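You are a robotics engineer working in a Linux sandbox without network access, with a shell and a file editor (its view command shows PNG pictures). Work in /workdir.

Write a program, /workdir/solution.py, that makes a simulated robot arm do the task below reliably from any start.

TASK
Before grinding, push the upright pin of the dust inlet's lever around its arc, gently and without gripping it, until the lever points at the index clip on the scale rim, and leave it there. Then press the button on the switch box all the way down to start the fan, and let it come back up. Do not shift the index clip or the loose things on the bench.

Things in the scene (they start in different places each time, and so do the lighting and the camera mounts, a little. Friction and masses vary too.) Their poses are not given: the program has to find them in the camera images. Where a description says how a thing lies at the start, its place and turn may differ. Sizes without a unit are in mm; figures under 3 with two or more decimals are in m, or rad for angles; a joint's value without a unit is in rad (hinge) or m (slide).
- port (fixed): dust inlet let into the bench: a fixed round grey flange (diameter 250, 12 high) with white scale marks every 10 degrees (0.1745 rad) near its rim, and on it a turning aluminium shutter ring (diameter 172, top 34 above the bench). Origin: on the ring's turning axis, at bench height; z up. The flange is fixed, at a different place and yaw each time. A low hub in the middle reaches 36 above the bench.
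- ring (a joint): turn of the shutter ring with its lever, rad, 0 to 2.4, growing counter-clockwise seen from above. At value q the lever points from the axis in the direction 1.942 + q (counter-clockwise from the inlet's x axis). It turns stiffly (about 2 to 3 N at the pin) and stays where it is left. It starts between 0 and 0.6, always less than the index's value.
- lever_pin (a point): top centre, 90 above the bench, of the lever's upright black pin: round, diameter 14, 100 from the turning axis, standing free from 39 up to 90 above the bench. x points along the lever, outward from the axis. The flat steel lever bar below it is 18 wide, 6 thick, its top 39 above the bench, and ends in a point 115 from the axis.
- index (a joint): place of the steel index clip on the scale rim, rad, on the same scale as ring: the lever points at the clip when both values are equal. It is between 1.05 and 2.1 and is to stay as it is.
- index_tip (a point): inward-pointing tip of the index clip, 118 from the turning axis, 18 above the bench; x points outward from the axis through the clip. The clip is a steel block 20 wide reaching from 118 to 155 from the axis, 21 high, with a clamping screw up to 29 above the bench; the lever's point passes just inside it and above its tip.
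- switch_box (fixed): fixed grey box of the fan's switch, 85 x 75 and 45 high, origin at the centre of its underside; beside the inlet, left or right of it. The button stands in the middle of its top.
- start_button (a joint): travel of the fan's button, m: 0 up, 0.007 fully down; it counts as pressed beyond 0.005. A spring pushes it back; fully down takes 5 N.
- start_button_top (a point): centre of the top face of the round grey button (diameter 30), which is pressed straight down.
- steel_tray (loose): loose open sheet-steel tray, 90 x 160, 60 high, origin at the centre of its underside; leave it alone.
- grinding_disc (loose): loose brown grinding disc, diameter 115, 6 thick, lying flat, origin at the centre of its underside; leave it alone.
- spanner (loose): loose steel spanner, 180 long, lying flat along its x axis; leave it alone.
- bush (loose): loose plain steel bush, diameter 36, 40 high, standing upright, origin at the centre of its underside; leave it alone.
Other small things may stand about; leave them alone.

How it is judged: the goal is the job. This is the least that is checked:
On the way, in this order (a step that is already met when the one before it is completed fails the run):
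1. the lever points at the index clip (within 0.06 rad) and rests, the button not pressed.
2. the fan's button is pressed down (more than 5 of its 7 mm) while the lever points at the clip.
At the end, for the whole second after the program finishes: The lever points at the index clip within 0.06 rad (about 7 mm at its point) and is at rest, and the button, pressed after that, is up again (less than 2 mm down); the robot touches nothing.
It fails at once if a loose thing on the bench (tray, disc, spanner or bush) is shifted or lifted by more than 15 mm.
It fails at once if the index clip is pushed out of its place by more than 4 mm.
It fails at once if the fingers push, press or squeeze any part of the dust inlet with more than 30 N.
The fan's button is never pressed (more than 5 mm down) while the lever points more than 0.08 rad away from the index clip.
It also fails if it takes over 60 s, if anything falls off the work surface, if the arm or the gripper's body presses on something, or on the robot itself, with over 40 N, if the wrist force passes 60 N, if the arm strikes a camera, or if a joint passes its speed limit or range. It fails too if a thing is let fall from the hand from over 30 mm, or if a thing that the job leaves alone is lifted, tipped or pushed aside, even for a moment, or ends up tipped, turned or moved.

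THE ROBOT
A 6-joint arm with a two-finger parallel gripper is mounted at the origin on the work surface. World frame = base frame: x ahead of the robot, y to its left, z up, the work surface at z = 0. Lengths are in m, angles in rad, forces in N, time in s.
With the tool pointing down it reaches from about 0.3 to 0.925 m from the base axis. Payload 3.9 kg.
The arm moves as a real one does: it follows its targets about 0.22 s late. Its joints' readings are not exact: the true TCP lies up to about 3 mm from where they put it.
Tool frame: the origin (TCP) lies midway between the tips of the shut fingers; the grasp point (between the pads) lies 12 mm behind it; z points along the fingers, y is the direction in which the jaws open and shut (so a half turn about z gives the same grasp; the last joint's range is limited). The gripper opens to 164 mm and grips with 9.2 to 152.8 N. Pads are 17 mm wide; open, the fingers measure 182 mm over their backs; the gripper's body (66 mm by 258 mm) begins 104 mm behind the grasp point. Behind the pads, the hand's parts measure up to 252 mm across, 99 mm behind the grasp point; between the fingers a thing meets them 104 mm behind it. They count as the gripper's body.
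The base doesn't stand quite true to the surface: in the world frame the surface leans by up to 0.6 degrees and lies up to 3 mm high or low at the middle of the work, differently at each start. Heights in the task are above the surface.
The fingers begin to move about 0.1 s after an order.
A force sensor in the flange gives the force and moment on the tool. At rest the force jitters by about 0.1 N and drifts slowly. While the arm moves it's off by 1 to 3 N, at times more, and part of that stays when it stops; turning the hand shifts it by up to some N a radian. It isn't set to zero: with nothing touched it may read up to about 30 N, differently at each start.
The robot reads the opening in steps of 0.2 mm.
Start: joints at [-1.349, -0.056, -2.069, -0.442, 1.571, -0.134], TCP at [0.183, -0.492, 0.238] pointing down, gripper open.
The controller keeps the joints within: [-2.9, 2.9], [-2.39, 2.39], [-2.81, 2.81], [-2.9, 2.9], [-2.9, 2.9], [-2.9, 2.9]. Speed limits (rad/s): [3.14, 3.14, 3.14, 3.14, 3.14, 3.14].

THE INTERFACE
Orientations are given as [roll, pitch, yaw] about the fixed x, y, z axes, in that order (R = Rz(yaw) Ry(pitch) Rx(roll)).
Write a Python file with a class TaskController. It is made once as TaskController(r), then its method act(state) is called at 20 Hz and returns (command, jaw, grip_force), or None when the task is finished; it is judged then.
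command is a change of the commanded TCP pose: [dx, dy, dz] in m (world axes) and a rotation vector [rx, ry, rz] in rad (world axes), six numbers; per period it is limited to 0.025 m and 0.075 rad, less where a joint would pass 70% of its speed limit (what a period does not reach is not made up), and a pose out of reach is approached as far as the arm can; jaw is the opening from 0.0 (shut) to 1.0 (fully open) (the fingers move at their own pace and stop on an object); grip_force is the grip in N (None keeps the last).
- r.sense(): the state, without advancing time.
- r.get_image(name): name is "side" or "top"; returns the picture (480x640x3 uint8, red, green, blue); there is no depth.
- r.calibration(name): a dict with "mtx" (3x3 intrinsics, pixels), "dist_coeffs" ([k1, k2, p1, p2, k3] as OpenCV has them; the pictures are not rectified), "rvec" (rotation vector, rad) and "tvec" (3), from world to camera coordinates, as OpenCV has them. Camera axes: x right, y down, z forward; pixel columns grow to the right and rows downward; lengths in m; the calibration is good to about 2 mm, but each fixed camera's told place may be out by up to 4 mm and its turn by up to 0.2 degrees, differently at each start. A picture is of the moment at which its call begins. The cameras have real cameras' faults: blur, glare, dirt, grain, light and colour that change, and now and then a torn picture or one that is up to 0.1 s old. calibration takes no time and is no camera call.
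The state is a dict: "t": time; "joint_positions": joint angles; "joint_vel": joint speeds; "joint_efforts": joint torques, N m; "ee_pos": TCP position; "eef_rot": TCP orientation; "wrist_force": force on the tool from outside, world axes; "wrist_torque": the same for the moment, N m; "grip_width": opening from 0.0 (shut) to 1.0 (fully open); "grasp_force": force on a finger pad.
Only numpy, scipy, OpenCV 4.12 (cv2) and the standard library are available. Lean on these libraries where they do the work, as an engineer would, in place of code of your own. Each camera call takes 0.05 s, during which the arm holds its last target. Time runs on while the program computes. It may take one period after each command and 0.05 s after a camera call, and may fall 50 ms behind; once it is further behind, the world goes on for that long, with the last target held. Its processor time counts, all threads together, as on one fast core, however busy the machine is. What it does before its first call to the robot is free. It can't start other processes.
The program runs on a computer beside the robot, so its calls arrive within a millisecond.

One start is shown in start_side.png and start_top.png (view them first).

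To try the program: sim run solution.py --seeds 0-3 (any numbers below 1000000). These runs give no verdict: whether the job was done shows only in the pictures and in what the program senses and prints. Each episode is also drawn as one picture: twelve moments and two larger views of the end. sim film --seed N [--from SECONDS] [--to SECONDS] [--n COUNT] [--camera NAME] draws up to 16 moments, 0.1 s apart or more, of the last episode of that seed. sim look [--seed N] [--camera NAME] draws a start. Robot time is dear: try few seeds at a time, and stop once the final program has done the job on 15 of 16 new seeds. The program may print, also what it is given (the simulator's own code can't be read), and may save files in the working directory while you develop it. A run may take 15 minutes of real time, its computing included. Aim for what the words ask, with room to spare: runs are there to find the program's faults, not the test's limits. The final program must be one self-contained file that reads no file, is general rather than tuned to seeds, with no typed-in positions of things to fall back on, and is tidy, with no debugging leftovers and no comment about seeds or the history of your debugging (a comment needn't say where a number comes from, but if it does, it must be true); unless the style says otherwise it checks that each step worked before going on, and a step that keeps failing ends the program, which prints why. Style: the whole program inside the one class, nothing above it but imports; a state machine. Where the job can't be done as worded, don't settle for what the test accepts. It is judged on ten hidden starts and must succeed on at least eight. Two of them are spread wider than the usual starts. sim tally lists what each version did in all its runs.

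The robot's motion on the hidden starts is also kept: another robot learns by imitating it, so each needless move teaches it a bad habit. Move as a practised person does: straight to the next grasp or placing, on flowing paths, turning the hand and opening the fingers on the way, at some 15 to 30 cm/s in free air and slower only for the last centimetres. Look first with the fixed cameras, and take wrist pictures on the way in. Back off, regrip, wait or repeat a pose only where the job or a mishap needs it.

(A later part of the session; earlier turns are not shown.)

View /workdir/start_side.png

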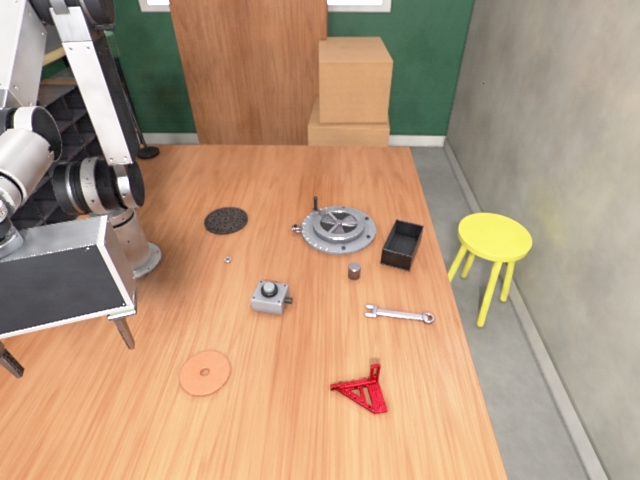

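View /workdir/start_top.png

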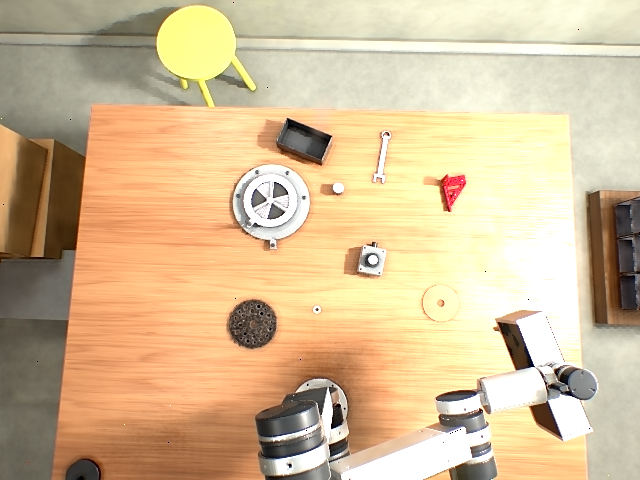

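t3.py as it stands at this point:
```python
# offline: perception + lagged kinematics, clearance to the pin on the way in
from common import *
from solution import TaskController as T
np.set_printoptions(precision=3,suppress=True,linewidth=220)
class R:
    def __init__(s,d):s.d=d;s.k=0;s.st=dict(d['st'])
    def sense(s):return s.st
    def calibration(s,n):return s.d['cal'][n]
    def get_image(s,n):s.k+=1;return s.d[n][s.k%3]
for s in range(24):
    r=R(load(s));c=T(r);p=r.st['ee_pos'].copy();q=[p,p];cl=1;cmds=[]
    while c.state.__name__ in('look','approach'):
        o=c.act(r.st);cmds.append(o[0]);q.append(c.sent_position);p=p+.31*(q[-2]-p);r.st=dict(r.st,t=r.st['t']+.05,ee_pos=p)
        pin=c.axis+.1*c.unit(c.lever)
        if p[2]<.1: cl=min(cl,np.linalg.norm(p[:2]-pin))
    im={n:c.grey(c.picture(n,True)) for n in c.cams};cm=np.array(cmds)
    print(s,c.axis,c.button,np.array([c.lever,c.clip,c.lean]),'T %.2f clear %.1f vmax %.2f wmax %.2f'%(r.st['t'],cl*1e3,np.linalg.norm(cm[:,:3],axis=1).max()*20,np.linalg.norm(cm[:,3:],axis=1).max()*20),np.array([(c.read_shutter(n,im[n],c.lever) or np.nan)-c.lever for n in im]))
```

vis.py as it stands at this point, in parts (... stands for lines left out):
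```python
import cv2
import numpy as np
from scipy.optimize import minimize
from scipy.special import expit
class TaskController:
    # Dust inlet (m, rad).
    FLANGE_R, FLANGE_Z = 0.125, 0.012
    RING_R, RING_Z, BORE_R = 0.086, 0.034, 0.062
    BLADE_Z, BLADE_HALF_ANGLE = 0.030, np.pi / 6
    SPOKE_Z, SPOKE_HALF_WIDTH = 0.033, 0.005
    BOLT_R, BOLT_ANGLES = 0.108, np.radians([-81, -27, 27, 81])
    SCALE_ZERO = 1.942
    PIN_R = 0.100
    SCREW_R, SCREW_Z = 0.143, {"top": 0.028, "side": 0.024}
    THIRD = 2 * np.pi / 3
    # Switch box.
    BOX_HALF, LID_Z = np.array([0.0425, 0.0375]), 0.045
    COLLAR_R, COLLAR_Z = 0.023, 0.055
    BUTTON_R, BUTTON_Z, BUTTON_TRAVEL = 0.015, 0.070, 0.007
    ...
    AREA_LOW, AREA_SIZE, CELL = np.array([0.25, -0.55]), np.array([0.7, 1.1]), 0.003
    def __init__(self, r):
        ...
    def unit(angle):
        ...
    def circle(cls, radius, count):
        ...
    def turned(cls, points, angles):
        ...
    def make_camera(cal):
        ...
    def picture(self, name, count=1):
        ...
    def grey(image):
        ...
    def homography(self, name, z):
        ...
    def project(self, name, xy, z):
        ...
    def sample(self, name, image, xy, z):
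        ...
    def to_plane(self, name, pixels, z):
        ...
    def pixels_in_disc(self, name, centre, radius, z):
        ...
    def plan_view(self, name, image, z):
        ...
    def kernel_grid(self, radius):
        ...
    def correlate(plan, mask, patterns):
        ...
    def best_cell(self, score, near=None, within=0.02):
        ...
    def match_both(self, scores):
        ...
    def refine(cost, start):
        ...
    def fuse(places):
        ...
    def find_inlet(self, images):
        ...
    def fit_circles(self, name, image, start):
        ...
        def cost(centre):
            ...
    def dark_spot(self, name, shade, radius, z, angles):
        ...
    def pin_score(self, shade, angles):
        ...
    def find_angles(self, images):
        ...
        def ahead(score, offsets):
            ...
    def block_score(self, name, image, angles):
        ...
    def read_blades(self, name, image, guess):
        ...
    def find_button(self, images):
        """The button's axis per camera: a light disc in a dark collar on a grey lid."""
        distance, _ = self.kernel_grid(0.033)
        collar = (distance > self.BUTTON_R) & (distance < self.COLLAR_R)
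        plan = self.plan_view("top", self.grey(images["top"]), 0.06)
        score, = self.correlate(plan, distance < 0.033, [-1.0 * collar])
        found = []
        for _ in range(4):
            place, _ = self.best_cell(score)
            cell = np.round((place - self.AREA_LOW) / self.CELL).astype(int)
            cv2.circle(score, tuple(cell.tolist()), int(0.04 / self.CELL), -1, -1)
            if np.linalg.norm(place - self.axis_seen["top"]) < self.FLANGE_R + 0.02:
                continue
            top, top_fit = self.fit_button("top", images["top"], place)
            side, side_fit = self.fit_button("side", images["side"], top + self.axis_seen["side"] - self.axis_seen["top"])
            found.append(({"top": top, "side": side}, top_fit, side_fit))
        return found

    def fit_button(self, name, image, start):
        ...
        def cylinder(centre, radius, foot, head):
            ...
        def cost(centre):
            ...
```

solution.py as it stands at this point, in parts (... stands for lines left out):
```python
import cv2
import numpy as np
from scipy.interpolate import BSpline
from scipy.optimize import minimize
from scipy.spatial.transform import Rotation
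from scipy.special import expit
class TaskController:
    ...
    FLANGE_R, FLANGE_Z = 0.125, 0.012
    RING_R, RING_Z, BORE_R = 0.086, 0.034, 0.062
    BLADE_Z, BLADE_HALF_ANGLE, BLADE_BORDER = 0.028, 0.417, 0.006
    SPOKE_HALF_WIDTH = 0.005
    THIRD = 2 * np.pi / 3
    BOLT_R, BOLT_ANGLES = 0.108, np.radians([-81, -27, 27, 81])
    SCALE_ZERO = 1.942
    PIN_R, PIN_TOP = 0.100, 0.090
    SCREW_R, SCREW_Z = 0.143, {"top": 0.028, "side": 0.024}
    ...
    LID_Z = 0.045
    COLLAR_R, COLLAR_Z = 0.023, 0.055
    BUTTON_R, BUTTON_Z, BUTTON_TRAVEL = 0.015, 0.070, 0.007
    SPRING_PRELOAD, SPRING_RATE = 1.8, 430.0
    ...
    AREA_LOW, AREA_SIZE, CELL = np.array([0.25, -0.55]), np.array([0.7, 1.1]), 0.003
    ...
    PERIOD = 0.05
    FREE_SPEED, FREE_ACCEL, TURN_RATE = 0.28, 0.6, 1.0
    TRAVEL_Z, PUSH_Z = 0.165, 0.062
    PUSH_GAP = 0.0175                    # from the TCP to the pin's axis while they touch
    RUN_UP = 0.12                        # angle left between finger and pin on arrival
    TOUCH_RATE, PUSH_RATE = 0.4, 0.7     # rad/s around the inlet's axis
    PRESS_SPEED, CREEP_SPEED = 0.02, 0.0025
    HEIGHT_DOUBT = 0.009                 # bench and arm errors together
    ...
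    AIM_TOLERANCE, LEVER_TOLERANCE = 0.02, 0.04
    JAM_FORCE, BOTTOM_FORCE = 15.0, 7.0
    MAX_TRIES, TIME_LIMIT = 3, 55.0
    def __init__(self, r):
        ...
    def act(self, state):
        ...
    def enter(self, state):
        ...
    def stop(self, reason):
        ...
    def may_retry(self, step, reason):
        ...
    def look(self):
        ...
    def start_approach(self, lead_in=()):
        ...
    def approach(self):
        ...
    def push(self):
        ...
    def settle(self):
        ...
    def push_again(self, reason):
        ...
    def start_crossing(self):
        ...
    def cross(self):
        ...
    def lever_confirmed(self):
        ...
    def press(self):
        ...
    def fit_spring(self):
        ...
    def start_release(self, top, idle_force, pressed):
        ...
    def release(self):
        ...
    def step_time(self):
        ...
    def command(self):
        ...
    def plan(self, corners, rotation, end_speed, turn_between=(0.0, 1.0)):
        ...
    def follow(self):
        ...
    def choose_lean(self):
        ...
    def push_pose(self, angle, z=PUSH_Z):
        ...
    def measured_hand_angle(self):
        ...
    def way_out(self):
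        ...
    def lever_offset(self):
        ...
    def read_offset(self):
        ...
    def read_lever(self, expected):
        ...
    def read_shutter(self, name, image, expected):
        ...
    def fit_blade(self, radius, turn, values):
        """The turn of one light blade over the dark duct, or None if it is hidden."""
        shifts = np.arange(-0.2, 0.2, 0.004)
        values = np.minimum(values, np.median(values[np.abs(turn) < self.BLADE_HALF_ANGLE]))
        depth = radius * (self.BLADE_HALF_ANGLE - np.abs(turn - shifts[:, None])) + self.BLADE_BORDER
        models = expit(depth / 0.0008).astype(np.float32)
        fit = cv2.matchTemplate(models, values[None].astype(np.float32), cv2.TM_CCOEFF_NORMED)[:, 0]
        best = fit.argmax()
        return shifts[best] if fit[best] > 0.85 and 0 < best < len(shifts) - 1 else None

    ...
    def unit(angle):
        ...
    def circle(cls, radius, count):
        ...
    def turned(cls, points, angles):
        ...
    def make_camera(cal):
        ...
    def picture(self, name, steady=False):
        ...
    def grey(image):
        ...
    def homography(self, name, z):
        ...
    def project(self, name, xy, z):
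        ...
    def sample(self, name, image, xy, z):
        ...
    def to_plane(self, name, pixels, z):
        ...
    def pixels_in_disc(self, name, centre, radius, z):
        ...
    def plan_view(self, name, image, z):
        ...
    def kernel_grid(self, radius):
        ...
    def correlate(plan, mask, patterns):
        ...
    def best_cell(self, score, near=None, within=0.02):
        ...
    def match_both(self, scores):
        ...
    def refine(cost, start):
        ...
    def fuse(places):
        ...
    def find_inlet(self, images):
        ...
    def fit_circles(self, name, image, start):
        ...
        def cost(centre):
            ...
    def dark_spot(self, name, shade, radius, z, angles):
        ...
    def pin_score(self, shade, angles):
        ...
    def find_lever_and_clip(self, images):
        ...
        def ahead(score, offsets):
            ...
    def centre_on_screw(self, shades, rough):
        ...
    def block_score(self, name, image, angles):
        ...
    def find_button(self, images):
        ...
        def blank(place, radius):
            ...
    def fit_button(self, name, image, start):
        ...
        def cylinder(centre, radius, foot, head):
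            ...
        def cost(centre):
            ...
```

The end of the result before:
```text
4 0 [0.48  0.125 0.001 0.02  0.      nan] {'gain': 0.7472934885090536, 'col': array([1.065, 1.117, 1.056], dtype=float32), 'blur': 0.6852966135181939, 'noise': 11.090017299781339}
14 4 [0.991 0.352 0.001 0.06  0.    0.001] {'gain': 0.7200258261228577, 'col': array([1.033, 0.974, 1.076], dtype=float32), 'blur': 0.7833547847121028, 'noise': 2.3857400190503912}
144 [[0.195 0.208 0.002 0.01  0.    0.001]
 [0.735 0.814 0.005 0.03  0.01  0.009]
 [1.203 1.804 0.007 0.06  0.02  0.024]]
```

```bash
cd /workdir; sed -i 's/fit\[best\] > 0.85/fit[best] > 0.8/' solution.py
for k in 0.09 -0.07; do cp solution.py fault.py; cat >> fault.py <<E

_B=TaskController
class TaskController(_B):
    shifted=None
    def start_approach(s,lead_in=()):
        if s.shifted is None: s.clip+=$k; s.shifted=True
        super().start_approach(lead_in)
    def start_crossing(s):
        if s.shifted: s.clip-=$k; s.shifted=False
        super().start_crossing()
E
sim run fault.py --seeds 12; done
```

```text
seed 12: ran (15.71 s, 0.06 s of it while the program computed)
  peaks (forces smoothed over 0.04 s; joint_speed as a share of its limit): {'wrist_N': 11.91, 'joint_speed': 0.31}
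  printed:
    Repeating the push: the lever is +0.082 rad from the clip
    Done: lever -0.009 rad from the clip, button pressed.
seed 12 drawn, picture: /workdir/pics/film_38_12.png
1 run
seed 12: ran (15.16 s, 0.06 s of it while the program computed)
  peaks (forces smoothed over 0.04 s; joint_speed as a share of its limit): {'wrist_N': 12.14, 'joint_speed': 0.34}
  printed:
    Repeating the push: the lever is -0.076 rad from the clip
    Done: lever -0.006 rad from the clip, button pressed.
seed 12 drawn, picture: /workdir/pics/film_39_12.png
1 run
```

View /workdir/pics/film_38_12.png

```bash
cd /workdir; cat solution.py; awk 'length>120' solution.py
```

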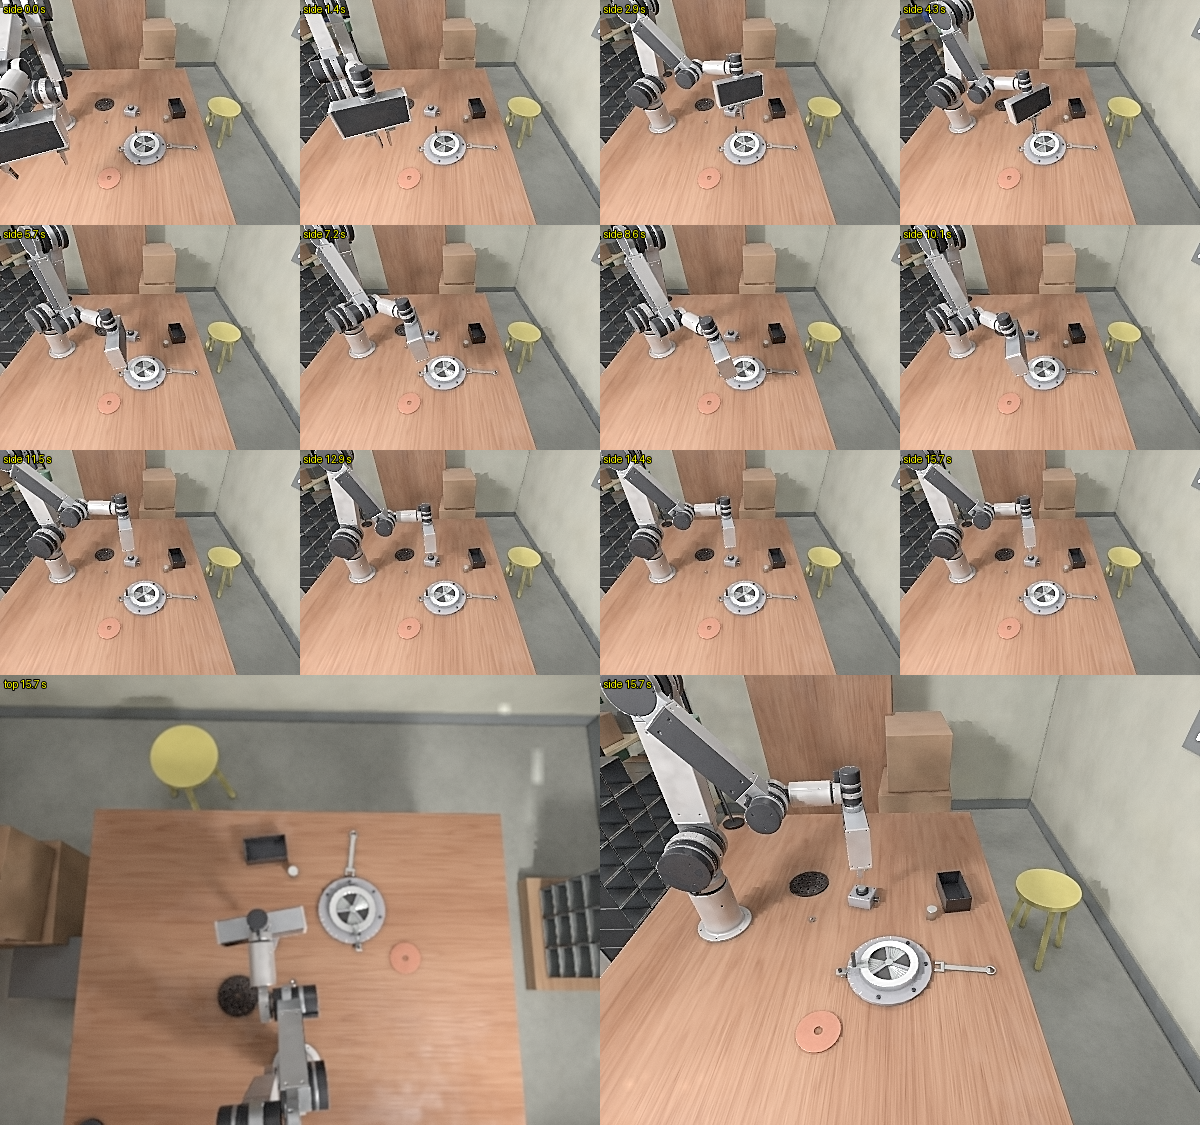

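```text
import cv2
import numpy as np
from scipy.interpolate import BSpline
from scipy.optimize import minimize
from scipy.spatial.transform import Rotation
from scipy.special import expit


class TaskController:
    """Pushes the dust inlet's lever to the index clip, then presses the fan's button.

    States: look -> approach -> push -> settle -> cross -> press -> release.
    The back of the shut fingers pushes the pin. The shutter's blades turn with the lever and
    stay in sight meanwhile, so they serve as its gauge. All angles around the inlet's axis are
    world directions, and each camera measures them around the axis as it sees it, which
    cancels its calibration error. Units: m, rad, s, N.
    """

    # Dust inlet.
    FLANGE_R, FLANGE_Z = 0.125, 0.012
    RING_R, RING_Z, BORE_R = 0.086, 0.034, 0.062
    BLADE_Z, BLADE_HALF_ANGLE, BLADE_BORDER = 0.028, 0.417, 0.006
    SPOKE_HALF_WIDTH = 0.005
    THIRD = 2 * np.pi / 3
    BOLT_R, BOLT_ANGLES = 0.108, np.radians([-81, -27, 27, 81])
    SCALE_ZERO = 1.942
    PIN_R, PIN_TOP = 0.100, 0.090
    SCREW_R, SCREW_Z = 0.143, {"top": 0.028, "side": 0.024}

    # Switch box.
    LID_Z = 0.045
    COLLAR_R, COLLAR_Z = 0.023, 0.055
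    BUTTON_R, BUTTON_Z, BUTTON_TRAVEL = 0.015, 0.070, 0.007
    SPRING_PRELOAD, SPRING_RATE = 1.8, 430.0

    # The part of the bench that is searched: lower corner, size and cell.
    AREA_LOW, AREA_SIZE, CELL = np.array([0.25, -0.55]), np.array([0.7, 1.1]), 0.003

    # Motion.
    PERIOD = 0.05
    FREE_SPEED, FREE_ACCEL, TURN_RATE = 0.28, 0.6, 1.0
    TRAVEL_Z, PUSH_Z = 0.165, 0.062
    PUSH_GAP = 0.0175                    # from the TCP to the pin's axis while they touch
    RUN_UP = 0.12                        # angle left between finger and pin on arrival
    TOUCH_RATE, PUSH_RATE = 0.4, 0.7     # rad/s around the inlet's axis
    PRESS_SPEED, CREEP_SPEED = 0.02, 0.0025
    HEIGHT_DOUBT = 0.009                 # bench and arm errors together

    # Checks.
    AIM_TOLERANCE, LEVER_TOLERANCE = 0.02, 0.04
    JAM_FORCE, BOTTOM_FORCE = 15.0, 7.0
    MAX_TRIES, TIME_LIMIT = 3, 55.0

    def __init__(self, r):
        self.r = r
        self.cams = {name: self.make_camera(r.calibration(name)) for name in ("top", "side")}
        self.now = r.sense()
        self.sent_position = np.array(self.now["ee_pos"], float)
        self.sent_rotation = Rotation.from_euler("xyz", self.now["eef_rot"])
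        self.position, self.rotation = self.sent_position, self.sent_rotation
        self.sent_at = self.now["t"]
        self.tries, self.offsets = {}, []
        self.enter(self.look)

    def act(self, state):
        self.now = state
        if state["t"] > self.TIME_LIMIT:
            self.stop("out of time")
        if self.state is not None:
            self.state()
        if self.state is None:
            return None
        return self.command(), 0.0, 20.0

    # -------------------------------------------------------------- states

    def enter(self, state):
        self.state, self.entered_at = state, self.r.sense()["t"]

    def stop(self, reason):
        print("Stopped:", reason)
        self.state = None

    def may_retry(self, step, reason):
        """Counts a failure of the step; ends the program if it keeps failing."""
        self.tries[step] = self.tries.get(step, 0) + 1
        if self.tries[step] >= self.MAX_TRIES:
            self.stop(f"the {step} failed {self.MAX_TRIES} times: {reason}")
            return False
        print(f"Repeating the {step}: {reason}")
        return True

    def look(self):
        """Finds inlet, lever, clip and button while the arm is still out of the way."""
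        images = {name: self.picture(name, steady=True) for name in self.cams}
        missing = self.find_inlet(images) or self.find_lever_and_clip(images) or self.find_button(images)
        if missing:
            self.may_retry("look", f"cannot make out {missing}")
        else:
            self.start_approach()
            self.approach()

    def start_approach(self, lead_in=()):
        """Plans one sweep over the pin, down behind it and onto its arc."""
        self.sense = 1.0 if self.clip > self.lever else -1.0
        self.lean = self.choose_lean()
        self.push_start = self.lever
        self.hand_angle = self.lever - self.lever_offset() - self.sense * self.RUN_UP
        self.rate = self.TOUCH_RATE
        self.misses, self.read_at = 0, self.now["t"]
        points = [self.push_pose(self.hand_angle - self.sense * back, z)[0]
                  for back, z in ((0.22, self.TRAVEL_Z + 0.02), (0.2, 0.1), (0.12, self.PUSH_Z), (0.0, self.PUSH_Z))]
        self.plan([*lead_in, *points], self.push_pose(self.hand_angle)[1], self.rate * self.PIN_R,
                  turn_between=(0.0, 0.85))
        self.enter(self.approach)

    def approach(self):
        if self.follow():
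            self.forces = []
            self.enter(self.push)

    def push(self):
        """Walks the fingers round the arc and stops where the gauge puts the lever at the clip."""
        touching = self.sense * (self.measured_hand_angle() + self.lever_offset() - self.push_start) > 0
        if touching and self.now["t"] - self.read_at > 0.22:
            offset = self.read_offset()
            if offset is not None and abs(self.lever - self.push_start) > 0.08:
                self.offsets.append(offset)
        # The sensor's zero wanders as the hand turns, so only a quick rise counts as a jam.
        self.forces = self.forces[-8:] + [np.array(self.now["wrist_force"])]
        if np.linalg.norm(self.forces[-1] - self.forces[0]) > self.JAM_FORCE:
            return self.push_again("the fingers met too much resistance")
        if self.misses >= 3:
            return self.push_again("the lever does not follow the fingers")

        dt = self.step_time()
        left = max(self.sense * (self.clip - self.lever_offset() - self.hand_angle), 0.0)
        self.rate = min(self.rate + dt, self.PUSH_RATE if touching else self.TOUCH_RATE, 0.08 + 2.2 * left)
        self.hand_angle += self.sense * min(left, self.rate * dt)
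        self.position, self.rotation = self.push_pose(self.hand_angle)
        if left <= self.rate * dt:
            self.rest_offsets = []
            self.enter(self.settle)

    def settle(self):
        """Reads the lever as the arm comes to rest, and pushes on if it is still short of the clip."""
        waited = self.now["t"] - self.entered_at
        if waited < 0.12:
            return
        offset = self.read_offset()
        if offset is not None:
            self.rest_offsets.append(offset)
        if waited < 0.22:
            return
        short = [self.sense * (self.clip - self.hand_angle - offset) for offset in self.rest_offsets]
        if short and min(short) > self.AIM_TOLERANCE:
            self.offsets = self.rest_offsets
            self.enter(self.push)
        else:
            self.checks = []
            self.start_crossing()

    def push_again(self, reason):
        if self.may_retry("push", reason):
            self.start_approach(self.way_out())

    def start_crossing(self):
        """Plans one sweep to just above the button, with the hand coming upright on the way."""
        upright = Rotation.from_euler("xyz", [np.pi, 0, self.hand_angle - np.pi])
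        points = [np.r_[self.button, z] for z in (self.TRAVEL_Z, self.BUTTON_Z + self.HEIGHT_DOUBT)]
        self.plan([*self.way_out(), *points], upright, self.PRESS_SPEED, turn_between=(0.2, 0.85))
        self.enter(self.cross)
        self.follow()

    def cross(self):
        """Goes to the button, and checks the lever once the fingers have let go of it."""
        let_go = self.now["ee_pos"][2] > self.PUSH_Z + 0.004
        if let_go and len(self.checks) < 3 and self.now["t"] - self.read_at > 0.12 and not self.lever_confirmed():
            angle = self.read_lever(self.lever)
            if angle is not None:
                self.checks.append(angle)
        arrived = self.follow()
        if len(self.checks) == 3 and not self.lever_confirmed():
            self.lever = np.median(self.checks)
            self.push_again(f"the lever is {self.lever - self.clip:+.3f} rad from the clip")
        elif arrived and self.lever_confirmed():
            self.record = []
            self.enter(self.press)
        elif arrived and self.now["t"] - self.entered_at > self.path_times[-1] + 2.0:
            self.stop("the lever cannot be seen to point at the clip, so the button is left alone")

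    def lever_confirmed(self):
        return bool(self.checks) and abs(np.median(self.checks) - self.clip) < self.LEVER_TOLERANCE

    def press(self):
        """Feels for the button, runs down its travel and creeps onto its stop."""
        height, force = self.now["ee_pos"][2], self.now["wrist_force"][2]
        if height < self.BUTTON_Z + self.HEIGHT_DOUBT + 0.008:
            self.record.append((height, force))
        floor = self.BUTTON_Z + self.HEIGHT_DOUBT - self.BUTTON_TRAVEL
        if len(self.record) >= 4:
            top, highest_top, idle_force = self.fit_spring()
            floor = highest_top - self.BUTTON_TRAVEL + 0.0003
            if force - idle_force > self.BOTTOM_FORCE:
                return self.start_release(top, idle_force, top - height > self.BUTTON_TRAVEL - 0.0015)
            if height < self.BUTTON_Z - self.HEIGHT_DOUBT - self.BUTTON_TRAVEL:
                return self.start_release(top, idle_force, False)
        speed = np.clip((self.position[2] - floor) / self.PERIOD, self.CREEP_SPEED, self.PRESS_SPEED)
        self.position = self.position - [0, 0, speed * self.PERIOD]

    def fit_spring(self):
        """From the forces felt: likeliest and highest plausible button top, and the idle force."""
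        heights, forces = np.array(self.record).T
        tops = self.BUTTON_Z + np.arange(-0.02, self.HEIGHT_DOUBT + 0.003, 0.0002)
        depth = tops[:, None] - heights
        excess = forces - np.where(depth > 0, self.SPRING_PRELOAD + self.SPRING_RATE * depth, 0)
        idle = np.median(excess, axis=1)
        misfit = np.minimum((excess - idle[:, None]) ** 2, 4.0).sum(1)
        best = misfit.argmin()
        return tops[best], tops[misfit < misfit[best] + 1.0].max(), idle[best]

    def start_release(self, top, idle_force, pressed):
        self.button_top, self.idle_force, self.pressed = top, idle_force, pressed
        self.sprang_back = False
        self.position = np.r_[self.button, self.now["ee_pos"][2]]
        self.plan([np.r_[self.button, self.BUTTON_Z + rise] for rise in (0.015, 0.04)], self.rotation, 0.0)
        self.enter(self.release)
        self.follow()

    def release(self):
        """Lifts off the button, feeling it follow, and ends once the hand is clear."""
        height, force = self.now["ee_pos"][2], self.now["wrist_force"][2] - self.idle_force
        if 0 < self.button_top - height < self.BUTTON_TRAVEL - 0.001 and force > self.SPRING_PRELOAD / 2:
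            self.sprang_back = True
        if not self.follow() or self.position[2] - height > 0.004:
            return
        if self.pressed and self.sprang_back:
            print(f"Done: lever {np.median(self.checks) - self.clip:+.3f} rad from the clip, button pressed.")
            self.state = None
        elif self.pressed:
            self.stop("the button was pressed, but was not felt to come back up")
        elif self.may_retry("press", "the button's full travel was not felt"):
            self.plan([np.r_[self.button, self.BUTTON_Z + self.HEIGHT_DOUBT + rise] for rise in (0.012, 0.0)],
                      self.rotation, self.PRESS_SPEED)
            self.enter(self.cross)

    # -------------------------------------------------------------- motion

    def step_time(self):
        """The time that the next command has to cover; camera calls lengthen it."""
        return float(np.clip(self.r.sense()["t"] - self.sent_at, self.PERIOD, 2 * self.PERIOD))

    def command(self):
        """The step to the wanted pose, kept within what the controller takes in one period."""
        move = self.position - self.sent_position
        turn = (self.rotation * self.sent_rotation.inv()).as_rotvec()
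        share = 1 / max(1.0, np.linalg.norm(move) / 0.024, np.linalg.norm(turn) / 0.07)
        self.sent_position = self.sent_position + share * move
        self.sent_rotation = Rotation.from_rotvec(share * turn) * self.sent_rotation
        self.sent_at = self.r.sense()["t"]
        return share * np.r_[move, turn]

    def plan(self, corners, rotation, end_speed, turn_between=(0.0, 1.0)):
        """A smooth timed path from the present target, rounding the corners, to the last one."""
        corners = np.array([self.position, *corners])
        knots = np.r_[0, 0, np.linspace(0, 1, len(corners) - 1), 1, 1]
        points = BSpline(knots, corners, 2)(np.linspace(0, 1, 200))
        lengths = np.linalg.norm(np.diff(points, axis=0), axis=1) + 1e-9
        along = np.r_[0, np.cumsum(lengths)]
        turned = np.interp(along / along[-1], turn_between, [0, 1])
        turned = turned ** 2 * (3 - 2 * turned)
        turn = (rotation * self.rotation.inv()).as_rotvec()

        bend = np.linalg.norm(np.gradient(np.gradient(points, along, axis=0), along, axis=0), axis=1)
        twist = np.gradient(turned, along) * np.linalg.norm(turn)
        limits = np.minimum(np.sqrt(self.FREE_ACCEL / (bend + 1e-9)), self.TURN_RATE / (np.abs(twist) + 1e-9))
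        limits = np.minimum(limits, self.FREE_SPEED)
        limits[0], limits[-1] = 0.0, end_speed
        speeds = np.sqrt(np.min(limits ** 2 + 2 * self.FREE_ACCEL * np.abs(along[:, None] - along), axis=1))

        self.path_times = np.r_[0, np.cumsum(2 * lengths / (speeds[:-1] + speeds[1:]))]
        self.path = np.c_[points, turned[:, None] * turn]
        self.path_rotation, self.path_clock = self.rotation, 0.0

    def follow(self):
        """Advances along the path; true at its end."""
        self.path_clock += self.step_time()
        pose = np.array([np.interp(self.path_clock, self.path_times, column) for column in self.path.T])
        self.position, self.rotation = pose[:3], Rotation.from_rotvec(pose[3:]) * self.path_rotation
        return self.path_clock >= self.path_times[-1]

    def choose_lean(self):
        """How far the hand leans outward: out of the top camera's view, but not too near the base."""
        outward = self.unit(self.clip)
        eye = self.cams["top"]["eye"]
        lean = np.clip(np.arctan2((eye[:2] - self.axis - self.PIN_R * outward) @ outward, eye[2]) + 0.12, 0, 0.33)
        room = np.linalg.norm(self.axis) - self.PIN_R - 0.33
        return min(lean, max(room, 0) / 0.45)

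    def push_pose(self, angle, z=PUSH_Z):
        """The TCP pose in which the back of a finger touches the pin with the lever at this angle."""
        ahead = self.unit(angle + np.pi / 2)
        radius = self.PIN_R - 0.018 * np.tan(self.lean)
        position = np.r_[self.axis + radius * self.unit(angle) - self.sense * self.PUSH_GAP * ahead, z]
< truncated lines 305-370 >
....06 else np.median(angles)
        return None

    def fit_blade(self, radius, turn, values):
        """The turn of one light blade over the dark duct, or None if it is hidden."""
        shifts = np.arange(-0.2, 0.2, 0.004)
        values = np.minimum(values, np.median(values[np.abs(turn) < self.BLADE_HALF_ANGLE]))
        depth = radius * (self.BLADE_HALF_ANGLE - np.abs(turn - shifts[:, None])) + self.BLADE_BORDER
        models = expit(depth / 0.0008).astype(np.float32)
        fit = cv2.matchTemplate(models, values[None].astype(np.float32), cv2.TM_CCOEFF_NORMED)[:, 0]
        best = fit.argmax()
        return shifts[best] if fit[best] > 0.8 and 0 < best < len(shifts) - 1 else None

    # ------------------------------------------------------------ geometry

    @staticmethod
    def unit(angle):
        return np.stack([np.cos(angle), np.sin(angle)], -1)

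    @classmethod
    def circle(cls, radius, count):
        return radius * cls.unit(np.arange(count) * 2 * np.pi / count)

    @classmethod
    def turned(cls, points, angles):
        """The plane points (n, 2) turned by each of the angles: (..., n, 2)."""
        angles = np.asarray(angles, float)[..., None]
        points = np.asarray(points, float)
        return cls.unit(angles) * points[:, :1] + cls.unit(angles + np.pi / 2) * points[:, 1:]

    # ------------------------------------------------------------- cameras

    @staticmethod
    def make_camera(cal):
        rot, shift = cv2.Rodrigues(np.asarray(cal["rvec"], float))[0], np.ravel(cal["tvec"])
        mtx = np.asarray(cal["mtx"], float)
        maps = cv2.initUndistortRectifyMap(mtx, np.asarray(cal["dist_coeffs"], float), None, mtx,
                                           (640, 480), cv2.CV_32FC1)
        return {"matrix": mtx @ np.c_[rot, shift], "eye": -rot.T @ shift, "maps": maps}

    def picture(self, name, steady=False):
        """An undistorted picture; a steady one is the median of three, against grain and tears."""
        image = self.r.get_image(name)
        if steady:
            second, third = self.r.get_image(name), self.r.get_image(name)
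            image = cv2.max(cv2.min(image, second), cv2.min(cv2.max(image, second), third))
        return cv2.remap(image, *self.cams[name]["maps"], cv2.INTER_CUBIC).astype(np.float32)

    @staticmethod
    def grey(image):
        return cv2.transform(image, np.full((1, 3), 1 / 3))

    def homography(self, name, z):
        """From the level plane at height z to the picture."""
        m = self.cams[name]["matrix"]
        return np.c_[m[:, :2], m[:, 2] * z + m[:, 3]]

    def project(self, name, xy, z):
        m = self.cams[name]["matrix"]
        uvw = xy @ m[:, :2].T + np.asarray(z)[..., None] * m[:, 2] + m[:, 3]
        return uvw[..., :2] / uvw[..., 2:]

    def sample(self, name, image, xy, z):
        """The picture's values at the world points (xy, z)."""
        uv = self.project(name, xy, z).astype(np.float32)
        values = cv2.remap(image, uv.reshape(-1, uv.shape[-2], 2), None, cv2.INTER_CUBIC,
                           borderMode=cv2.BORDER_REPLICATE)
        return values.reshape(uv.shape[:-1] + image.shape[2:])

    def to_plane(self, name, pixels, z):
        return cv2.perspectiveTransform(pixels[None].astype(float),
                                        np.linalg.inv(self.homography(name, z)))[0]

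    def pixels_in_disc(self, name, centre, radius, z):
        outline = self.project(name, centre + self.circle(radius, 16), z)
        low = np.clip(np.floor(outline.min(0)), 0, [638, 478]).astype(int)
        high = np.clip(np.ceil(outline.max(0)), 1, [639, 479]).astype(int)
        pixels = np.mgrid[low[0]:high[0] + 1, low[1]:high[1] + 1].reshape(2, -1).T
        return pixels[np.linalg.norm(self.to_plane(name, pixels, z) - centre, axis=1) < radius]

    def plan_view(self, name, image, z):
        """The searched area as seen from straight above, for things at height z."""
        cells = np.array([[self.CELL, 0, self.AREA_LOW[0]], [0, self.CELL, self.AREA_LOW[1]], [0, 0, 1]])
        size = tuple(int(n) for n in self.AREA_SIZE / self.CELL)
        return cv2.warpPerspective(image, self.homography(name, z) @ cells, size,
                                   flags=cv2.INTER_LINEAR | cv2.WARP_INVERSE_MAP,
                                   borderMode=cv2.BORDER_REPLICATE)

    def kernel_grid(self, radius):
        """Distance and direction of the cells of a plan-view filter from its middle."""
        steps = self.CELL * np.arange(-int(radius / self.CELL), int(radius / self.CELL) + 1)
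        x, y = np.meshgrid(steps, steps)
        return np.hypot(x, y), np.arctan2(y, x)

    @staticmethod
    def correlate(plan, mask, patterns):
        """Normalised correlation of the plan view with each pattern, within the mask."""
        weights = (mask / mask.sum()).astype(np.float32)
        spread = cv2.filter2D(plan * plan, -1, weights) - cv2.filter2D(plan, -1, weights) ** 2
        scores = []
        for pattern in patterns:
            pattern = pattern - (pattern * weights).sum()
            kernel = pattern * weights / np.sqrt((pattern ** 2 * weights).sum())
            scores.append(cv2.filter2D(plan, -1, kernel.astype(np.float32)) / np.sqrt(np.abs(spread) + 25))
        return scores

    def best_cell(self, score, near=None, within=0.02):
        """World xy and value of the highest score, anywhere or close to a given place."""
        if near is not None:
            middle = np.round((near - self.AREA_LOW) / self.CELL).astype(int)
            mask = cv2.circle(np.zeros(score.shape, np.uint8), tuple(middle.tolist()), int(within / self.CELL), 1, -1)
            score = np.where(mask > 0, score, -1)
        _, value, _, cell = cv2.minMaxLoc(score)
        return self.AREA_LOW + self.CELL * np.array(cell), value

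    def match_both(self, scores):
        """The place where both cameras' scores are high, per camera, and its mean score."""
        slack = np.ones((9, 7), np.uint8)
        place, value = self.best_cell(scores["top"] + cv2.dilate(scores["side"], slack))
        return {"top": place, "side": self.best_cell(scores["side"], place)[0]}, value / 2

    @staticmethod
    def refine(cost, start):
        simplex = start + np.array([[0, 0], [0.003, 0], [0, 0.003]])
        return minimize(cost, start, method="Nelder-Mead",
                        options={"initial_simplex": simplex, "xatol": 1e-4, "fatol": np.inf}).x

    @staticmethod
    def fuse(places):
        """One xy from both cameras'; the side camera looks along y and judges it less well."""
        return places["top"] + np.array([0.5, 0.25]) * (places["side"] - places["top"])

    # ----------------------------------------------------- finding the inlet

    def find_inlet(self, images):
        """Finds the axis by the three-bladed shutter and the circles round it; returns what is missing."""
        distance, direction = self.kernel_grid(0.06)
        mask = (distance > 0.018) & (distance < 0.058)
        scores = {name: np.hypot(*self.correlate(self.plan_view(name, self.grey(image), self.BLADE_Z), mask,
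                                                 [np.cos(3 * direction), np.sin(3 * direction)]))
                  for name, image in images.items()}
        places, score = self.match_both(scores)
        self.axis_seen = {name: self.fit_circles(name, images[name], places[name]) for name in images}
        self.axis = self.fuse(self.axis_seen)
        if score < 0.5 or np.linalg.norm(self.axis_seen["top"] - self.axis_seen["side"]) > 0.03:
            return "the dust inlet"
        return None

    def fit_circles(self, name, image, start):
        normals = self.circle(1.0, 90)
        facing = normals @ (self.cams[name]["eye"][:2] - start) > 0
        edges = np.array([self.FLANGE_R, self.RING_R, self.BORE_R])[:, None, None]
        heights = np.stack([np.where(facing, 0.0, self.FLANGE_Z), *np.full((2, 90), self.RING_Z)])
        probes = np.stack([(edges - 0.002) * normals, (edges + 0.002) * normals])

        def cost(centre):
            inside, outside = self.sample(name, image, centre + probes, heights)
            return -np.sqrt(np.linalg.norm(inside - outside, axis=-1) + 5).mean()

        starts = start + 0.003 * np.mgrid[-1:2, -2:3].reshape(2, -1).T
        return self.refine(cost, min(starts, key=cost))

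    def dark_spot(self, name, shade, radius, z, angles):
        """How much darker than its rim a small head is, at each angle around the axis."""
        core, rim = (self.sample(name, shade, self.axis_seen[name] + self.turned(points + [radius, 0], angles), z)
                     for points in (self.circle(0.0025, 8), self.circle(0.008, 12)))
        return rim.mean(-1) - core.mean(-1)

    def pin_score(self, shade, angles):
        """How well a dark upright bar shows in the side picture with the lever at each angle."""
        foot = self.axis_seen["side"] + self.PIN_R * self.unit(angles)
        left, middle, right = (self.sample("side", shade, foot[:, None] + [shift, 0], np.linspace(0.045, 0.085, 9))
                               for shift in (-0.012, 0, 0.012))
        return (np.minimum(left, right) - middle).mean(-1)

    def find_lever_and_clip(self, images):
        """Finds the directions of the inlet's x axis, lever and clip; returns what is missing."""
        shades = {name: np.log(self.grey(image) + 20) for name, image in images.items()}
        count = 628
        step = 2 * np.pi / count
        angles = step * np.arange(count)

        def ahead(score, offsets):
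            """For each yaw of the inlet, the scores at these angles from its x axis."""
            return score[(np.arange(count)[:, None] + np.round(offsets / step).astype(int)) % count]

        heads = sum(self.dark_spot(name, shades[name], self.BOLT_R, self.FLANGE_Z + 0.002, angles) for name in shades)
        clip_signs = sum(self.dark_spot(name, shades[name], self.SCREW_R, self.SCREW_Z[name], angles)
                         + self.block_score(name, images[name], angles) for name in shades)
        probes = self.axis_seen["top"] + self.turned([[0.035, 0], [0.05, 0]], angles)
        phase = np.angle(self.sample("top", shades["top"], probes, self.BLADE_Z).mean(1) @ np.exp(3j * angles))
        lever_signs = self.pin_score(shades["side"], angles) + 0.5 * np.cos(3 * angles - phase)

        lever_range = self.SCALE_ZERO + np.arange(-0.15, 0.75, step)
        clip_range = self.SCALE_ZERO + np.arange(0.9, 2.25, step)
        bolts = ahead(heads, self.BOLT_ANGLES).mean(1)
        levers, clips = ahead(lever_signs, lever_range), ahead(clip_signs, clip_range)
        best = np.argmax(2 * bolts + levers.max(1) + clips.max(1))
        if levers[best].max() < 0.4:
            return "the lever"
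        if clips[best].max() < 0.6:
            return "the index clip"

        self.inlet_yaw = (angles[best] + np.pi) % (2 * np.pi) - np.pi
        self.clip = self.centre_on_screw(shades, self.inlet_yaw + clip_range[clips[best].argmax()])
        self.lever = self.inlet_yaw + lever_range[levers[best].argmax()]
        return None

    def centre_on_screw(self, shades, rough):
        """The clip's exact direction: that of its screw's dark head, chiefly as seen from above."""
        angles = rough + np.arange(-0.06, 0.06, 0.002)
        seen, weights = [], []
        for name, trust in (("top", 4.0), ("side", 1.0)):
            score = self.dark_spot(name, shades[name], self.SCREW_R, self.SCREW_Z[name], angles)
            seen.append(np.average(angles, weights=np.maximum(score - 0.6 * score.max(), 1e-9)))
            weights.append(trust * np.clip(score.max(), 0.01, 0.4) ** 2)
        return np.average(seen, weights=weights)

    def block_score(self, name, image, angles):
        """How much the colour of the bench just outside the flange gives way to steel at each angle."""
        probes = self.axis_seen[name] + self.turned([[r, t] for r in (0.134, 0.143, 0.151) for t in (-0.006, 0.006)], angles)
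        colour = self.sample(name, image, probes, 0.018).mean(1)
        warmth = (colour[:, 0] - colour[:, 2]) / (colour.sum(1) + 30)
        around = (np.roll(warmth, 20) + np.roll(warmth, -20)) / 2
        return np.clip((around - warmth) / max(np.median(warmth), 0.05), 0, 1) / 2

    # ---------------------------------------------------- finding the button

    def find_button(self, images):
        """Finds the button, a light disc in a dark collar on a grey lid; returns what is missing."""
        distance, _ = self.kernel_grid(0.033)
        collar = (distance > self.BUTTON_R) & (distance < self.COLLAR_R)
        score, = self.correlate(self.plan_view("top", self.grey(images["top"]), 0.06), distance < 0.033, [-1.0 * collar])

        def blank(place, radius):
            cell = np.round((place - self.AREA_LOW) / self.CELL).astype(int)
            cv2.circle(score, tuple(cell.tolist()), int(radius / self.CELL), -1, -1)

        blank(self.axis_seen["top"], self.FLANGE_R + 0.03)
        best = 0.0
        for _ in range(3):
            place, _ = self.best_cell(score)
            blank(place, 0.04)
            top, top_fit = self.fit_button("top", images["top"], place)
            side, side_fit = self.fit_button("side", images["side"], top + self.axis_seen["side"] - self.axis_seen["top"])
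            fit = (2 * top_fit + side_fit) / 3
            if fit > best and np.linalg.norm(top - side) < 0.03:
                best, self.button = fit, self.fuse({"top": top, "side": side})
        return None if best > 0.6 else "the button"

    def fit_button(self, name, image, start):
        """Fits lid, collar and button to the picture: their axis and the correlation reached."""
        pixels = self.pixels_in_disc(name, start, 0.034, 0.055)
        values = image[pixels[:, 1], pixels[:, 0]].mean(1)
        lid, collar, button = (self.to_plane(name, pixels, z) for z in (self.LID_Z, self.COLLAR_Z, self.BUTTON_Z))

        def cylinder(centre, radius, foot, head):
            along = head - foot
            share = np.clip(np.sum((centre - foot) * along, 1) / (np.sum(along ** 2, 1) + 1e-12), 0, 1)
            return expit((radius - np.linalg.norm(foot + share[:, None] * along - centre, axis=1)) / 0.001)

        def cost(centre):
            dark = cylinder(centre, self.COLLAR_R, lid, collar)
            dark *= 1 - 0.5 * cylinder(centre, self.BUTTON_R, collar, button)
            dark *= 1 - cylinder(centre, self.BUTTON_R, button, button)
            return np.corrcoef(dark + 1e-9 * np.arange(len(dark)), values)[0, 1]

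        centre = self.refine(cost, start)
        return centre, -cost(centre)
        probes = self.axis_seen[name] + self.turned([[r, t] for r in (0.134, 0.143, 0.151) for t in (-0.006, 0.006)], angles)
        score, = self.correlate(self.plan_view("top", self.grey(images["top"]), 0.06), distance < 0.033, [-1.0 * collar])
            side, side_fit = self.fit_button("side", images["side"], top + self.axis_seen["side"] - self.axis_seen["top"])
```

```bash
cd /workdir; python3 - <<'E'
import re
s=open('solution.py').read()
def rep(a,b):
    global s
    assert s.count(a)==1,a
    s=s.replace(a,b)
s=re.sub(r'self\.sense\b','self.way',s)
rep("PIN_R, PIN_TOP = 0.100, 0.090","PIN_R = 0.100")
rep("0.02, 0.0025","0.018, 0.0025")
rep("self.way = 1.0 if self.clip > self.lever else -1.0","self.way = 1.0 if self.clip > self.lever else -1.0  # counter-clockwise is positive")
rep('''        probes = self.axis_seen[name] + self.turned([[r, t] for r in (0.134, 0.143, 0.151) for t in (-0.006, 0.006)], angles)
        colour = self.sample(name, image, probes, 0.018).mean(1)
''','''        block = [[out, across] for out in (0.134, 0.143, 0.151) for across in (-0.006, 0.006)]
        colour = self.sample(name, image, self.axis_seen[name] + self.turned(block, angles), 0.018).mean(1)
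''')
rep('''        score, = self.correlate(self.plan_view("top", self.grey(images["top"]), 0.06), distance < 0.033, [-1.0 * collar])
''','''        plan = self.plan_view("top", self.grey(images["top"]), 0.06)
        score, = self.correlate(plan, distance < 0.033, [-1.0 * collar])
''')
rep('''        best = 0.0
''','''        best, disagreement = 0.0, self.axis_seen["side"] - self.axis_seen["top"]
''')
rep('top + self.axis_seen["side"] - self.axis_seen["top"])','top + disagreement)')
rep("np.corrcoef(dark + 1e-9 * np.arange(len(dark)), values)[0, 1]","cv2.matchTemplate(dark.astype(np.float32), values, cv2.TM_CCOEFF_NORMED).item()")
rep("        self.button_top, self.idle_force","        \"\"\"Turns round at once, so that the force on the stop stays low.\"\"\"\n        self.button_top, self.idle_force")
rep("    def approach(self):\n","    def approach(self):\n        \"\"\"Follows the sweep; the fingers shut on the way.\"\"\"\n")
open('solution.py','w').write(s)
E
awk 'length>120' solution.py; python3 t3.py | cut -c1-60 | head -5; sim run solution.py --seeds 1000-1007 | tee f1.log
```

```text
0 [0.55  0.237] [ 0.615 -0.119] [1.592 3.453 0.25 ] T 4.35 c
1 [ 0.601 -0.134] [0.435 0.208] [2.883 4.094 0.09 ] T 3.05 c
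2 [0.542 0.167] [ 0.638 -0.106] [2.012 2.997 0.192] T 4.10 c
3 [ 0.629 -0.24 ] [0.477 0.191] [2.432 3.576 0.179] T 3.00 c
4 [0.565 0.16 ] [ 0.653 -0.15 ] [1.742 3.012 0.205] T 4.15 c
seed 1000: ran (11.87 s, 0.22 s of it while the program computed)
  peaks (forces smoothed over 0.04 s; joint_speed as a share of its limit): {'wrist_N': 28.58, 'joint_speed': 0.32}
  printed:
    Done: lever -0.002 rad from the clip, button pressed.
seed 1001: ran (13.33 s, 0.18 s of it while the program computed)
  peaks (forces smoothed over 0.04 s; joint_speed as a share of its limit): {'wrist_N': 23.33, 'joint_speed': 0.32}
  printed:
    Done: lever -0.009 rad from the clip, button pressed.
seed 1002: ran (11.19 s, 0.14 s of it while the program computed)
  peaks (forces smoothed over 0.04 s; joint_speed as a share of its limit): {'wrist_N': 22.37, 'joint_speed': 0.3}
  printed:
    Done: lever +0.004 rad from the clip, button pressed.
seed 1003: ran (13.47 s, 0.27 s of it while the program computed)
  peaks (forces smoothed over 0.04 s; joint_speed as a share of its limit): {'wrist_N': 12.99, 'joint_speed': 0.32}
  printed:
    Done: lever +0.009 rad from the clip, button pressed.
seed 1004: ran (12.66 s, 0.21 s of it while the program computed)
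  peaks (forces smoothed over 0.04 s; joint_speed as a share of its limit): {'wrist_N': 45.13, 'joint_speed': 0.32}
  printed:
    Done: lever -0.009 rad from the clip, button pressed.
seed 1005: stopped at 10.67 s: the force at the wrist passed 60 N (10.67 s, 0.15 s of it while the program computed)
  peaks (forces smoothed over 0.04 s; joint_speed as a share of its limit): {'wrist_N': 60.05, 'joint_speed': 0.33}
seed 1006: ran (13.05 s, 0.2 s of it while the program computed)
  peaks (forces smoothed over 0.04 s; joint_speed as a share of its limit): {'wrist_N': 11.54, 'joint_speed': 0.31}
  printed:
    Done: lever +0.007 rad from the clip, button pressed.
seed 1007: ran (12.92 s, 0.12 s of it while the program computed)
  peaks (forces smoothed over 0.04 s; joint_speed as a share of its limit): {'wrist_N': 12.13, 'joint_speed': 0.31}
  printed:
    Done: lever -0.016 rad from the clip, button pressed.
seed 1000 drawn, picture: /workdir/pics/film_47_1000.png
seed 1001 drawn, picture: /workdir/pics/film_47_1001.png
seed 1002 drawn, picture: /workdir/pics/film_47_1002.png
seed 1003 drawn, picture: /workdir/pics/film_47_1003.png
seed 1004 drawn, picture: /workdir/pics/film_47_1004.png
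seed 1005 drawn, picture: /workdir/pics/film_47_1005.png
seed 1006 drawn, picture: /workdir/pics/film_47_1006.png
seed 1007 drawn, picture: /workdir/pics/film_47_1007.png
8 run
```

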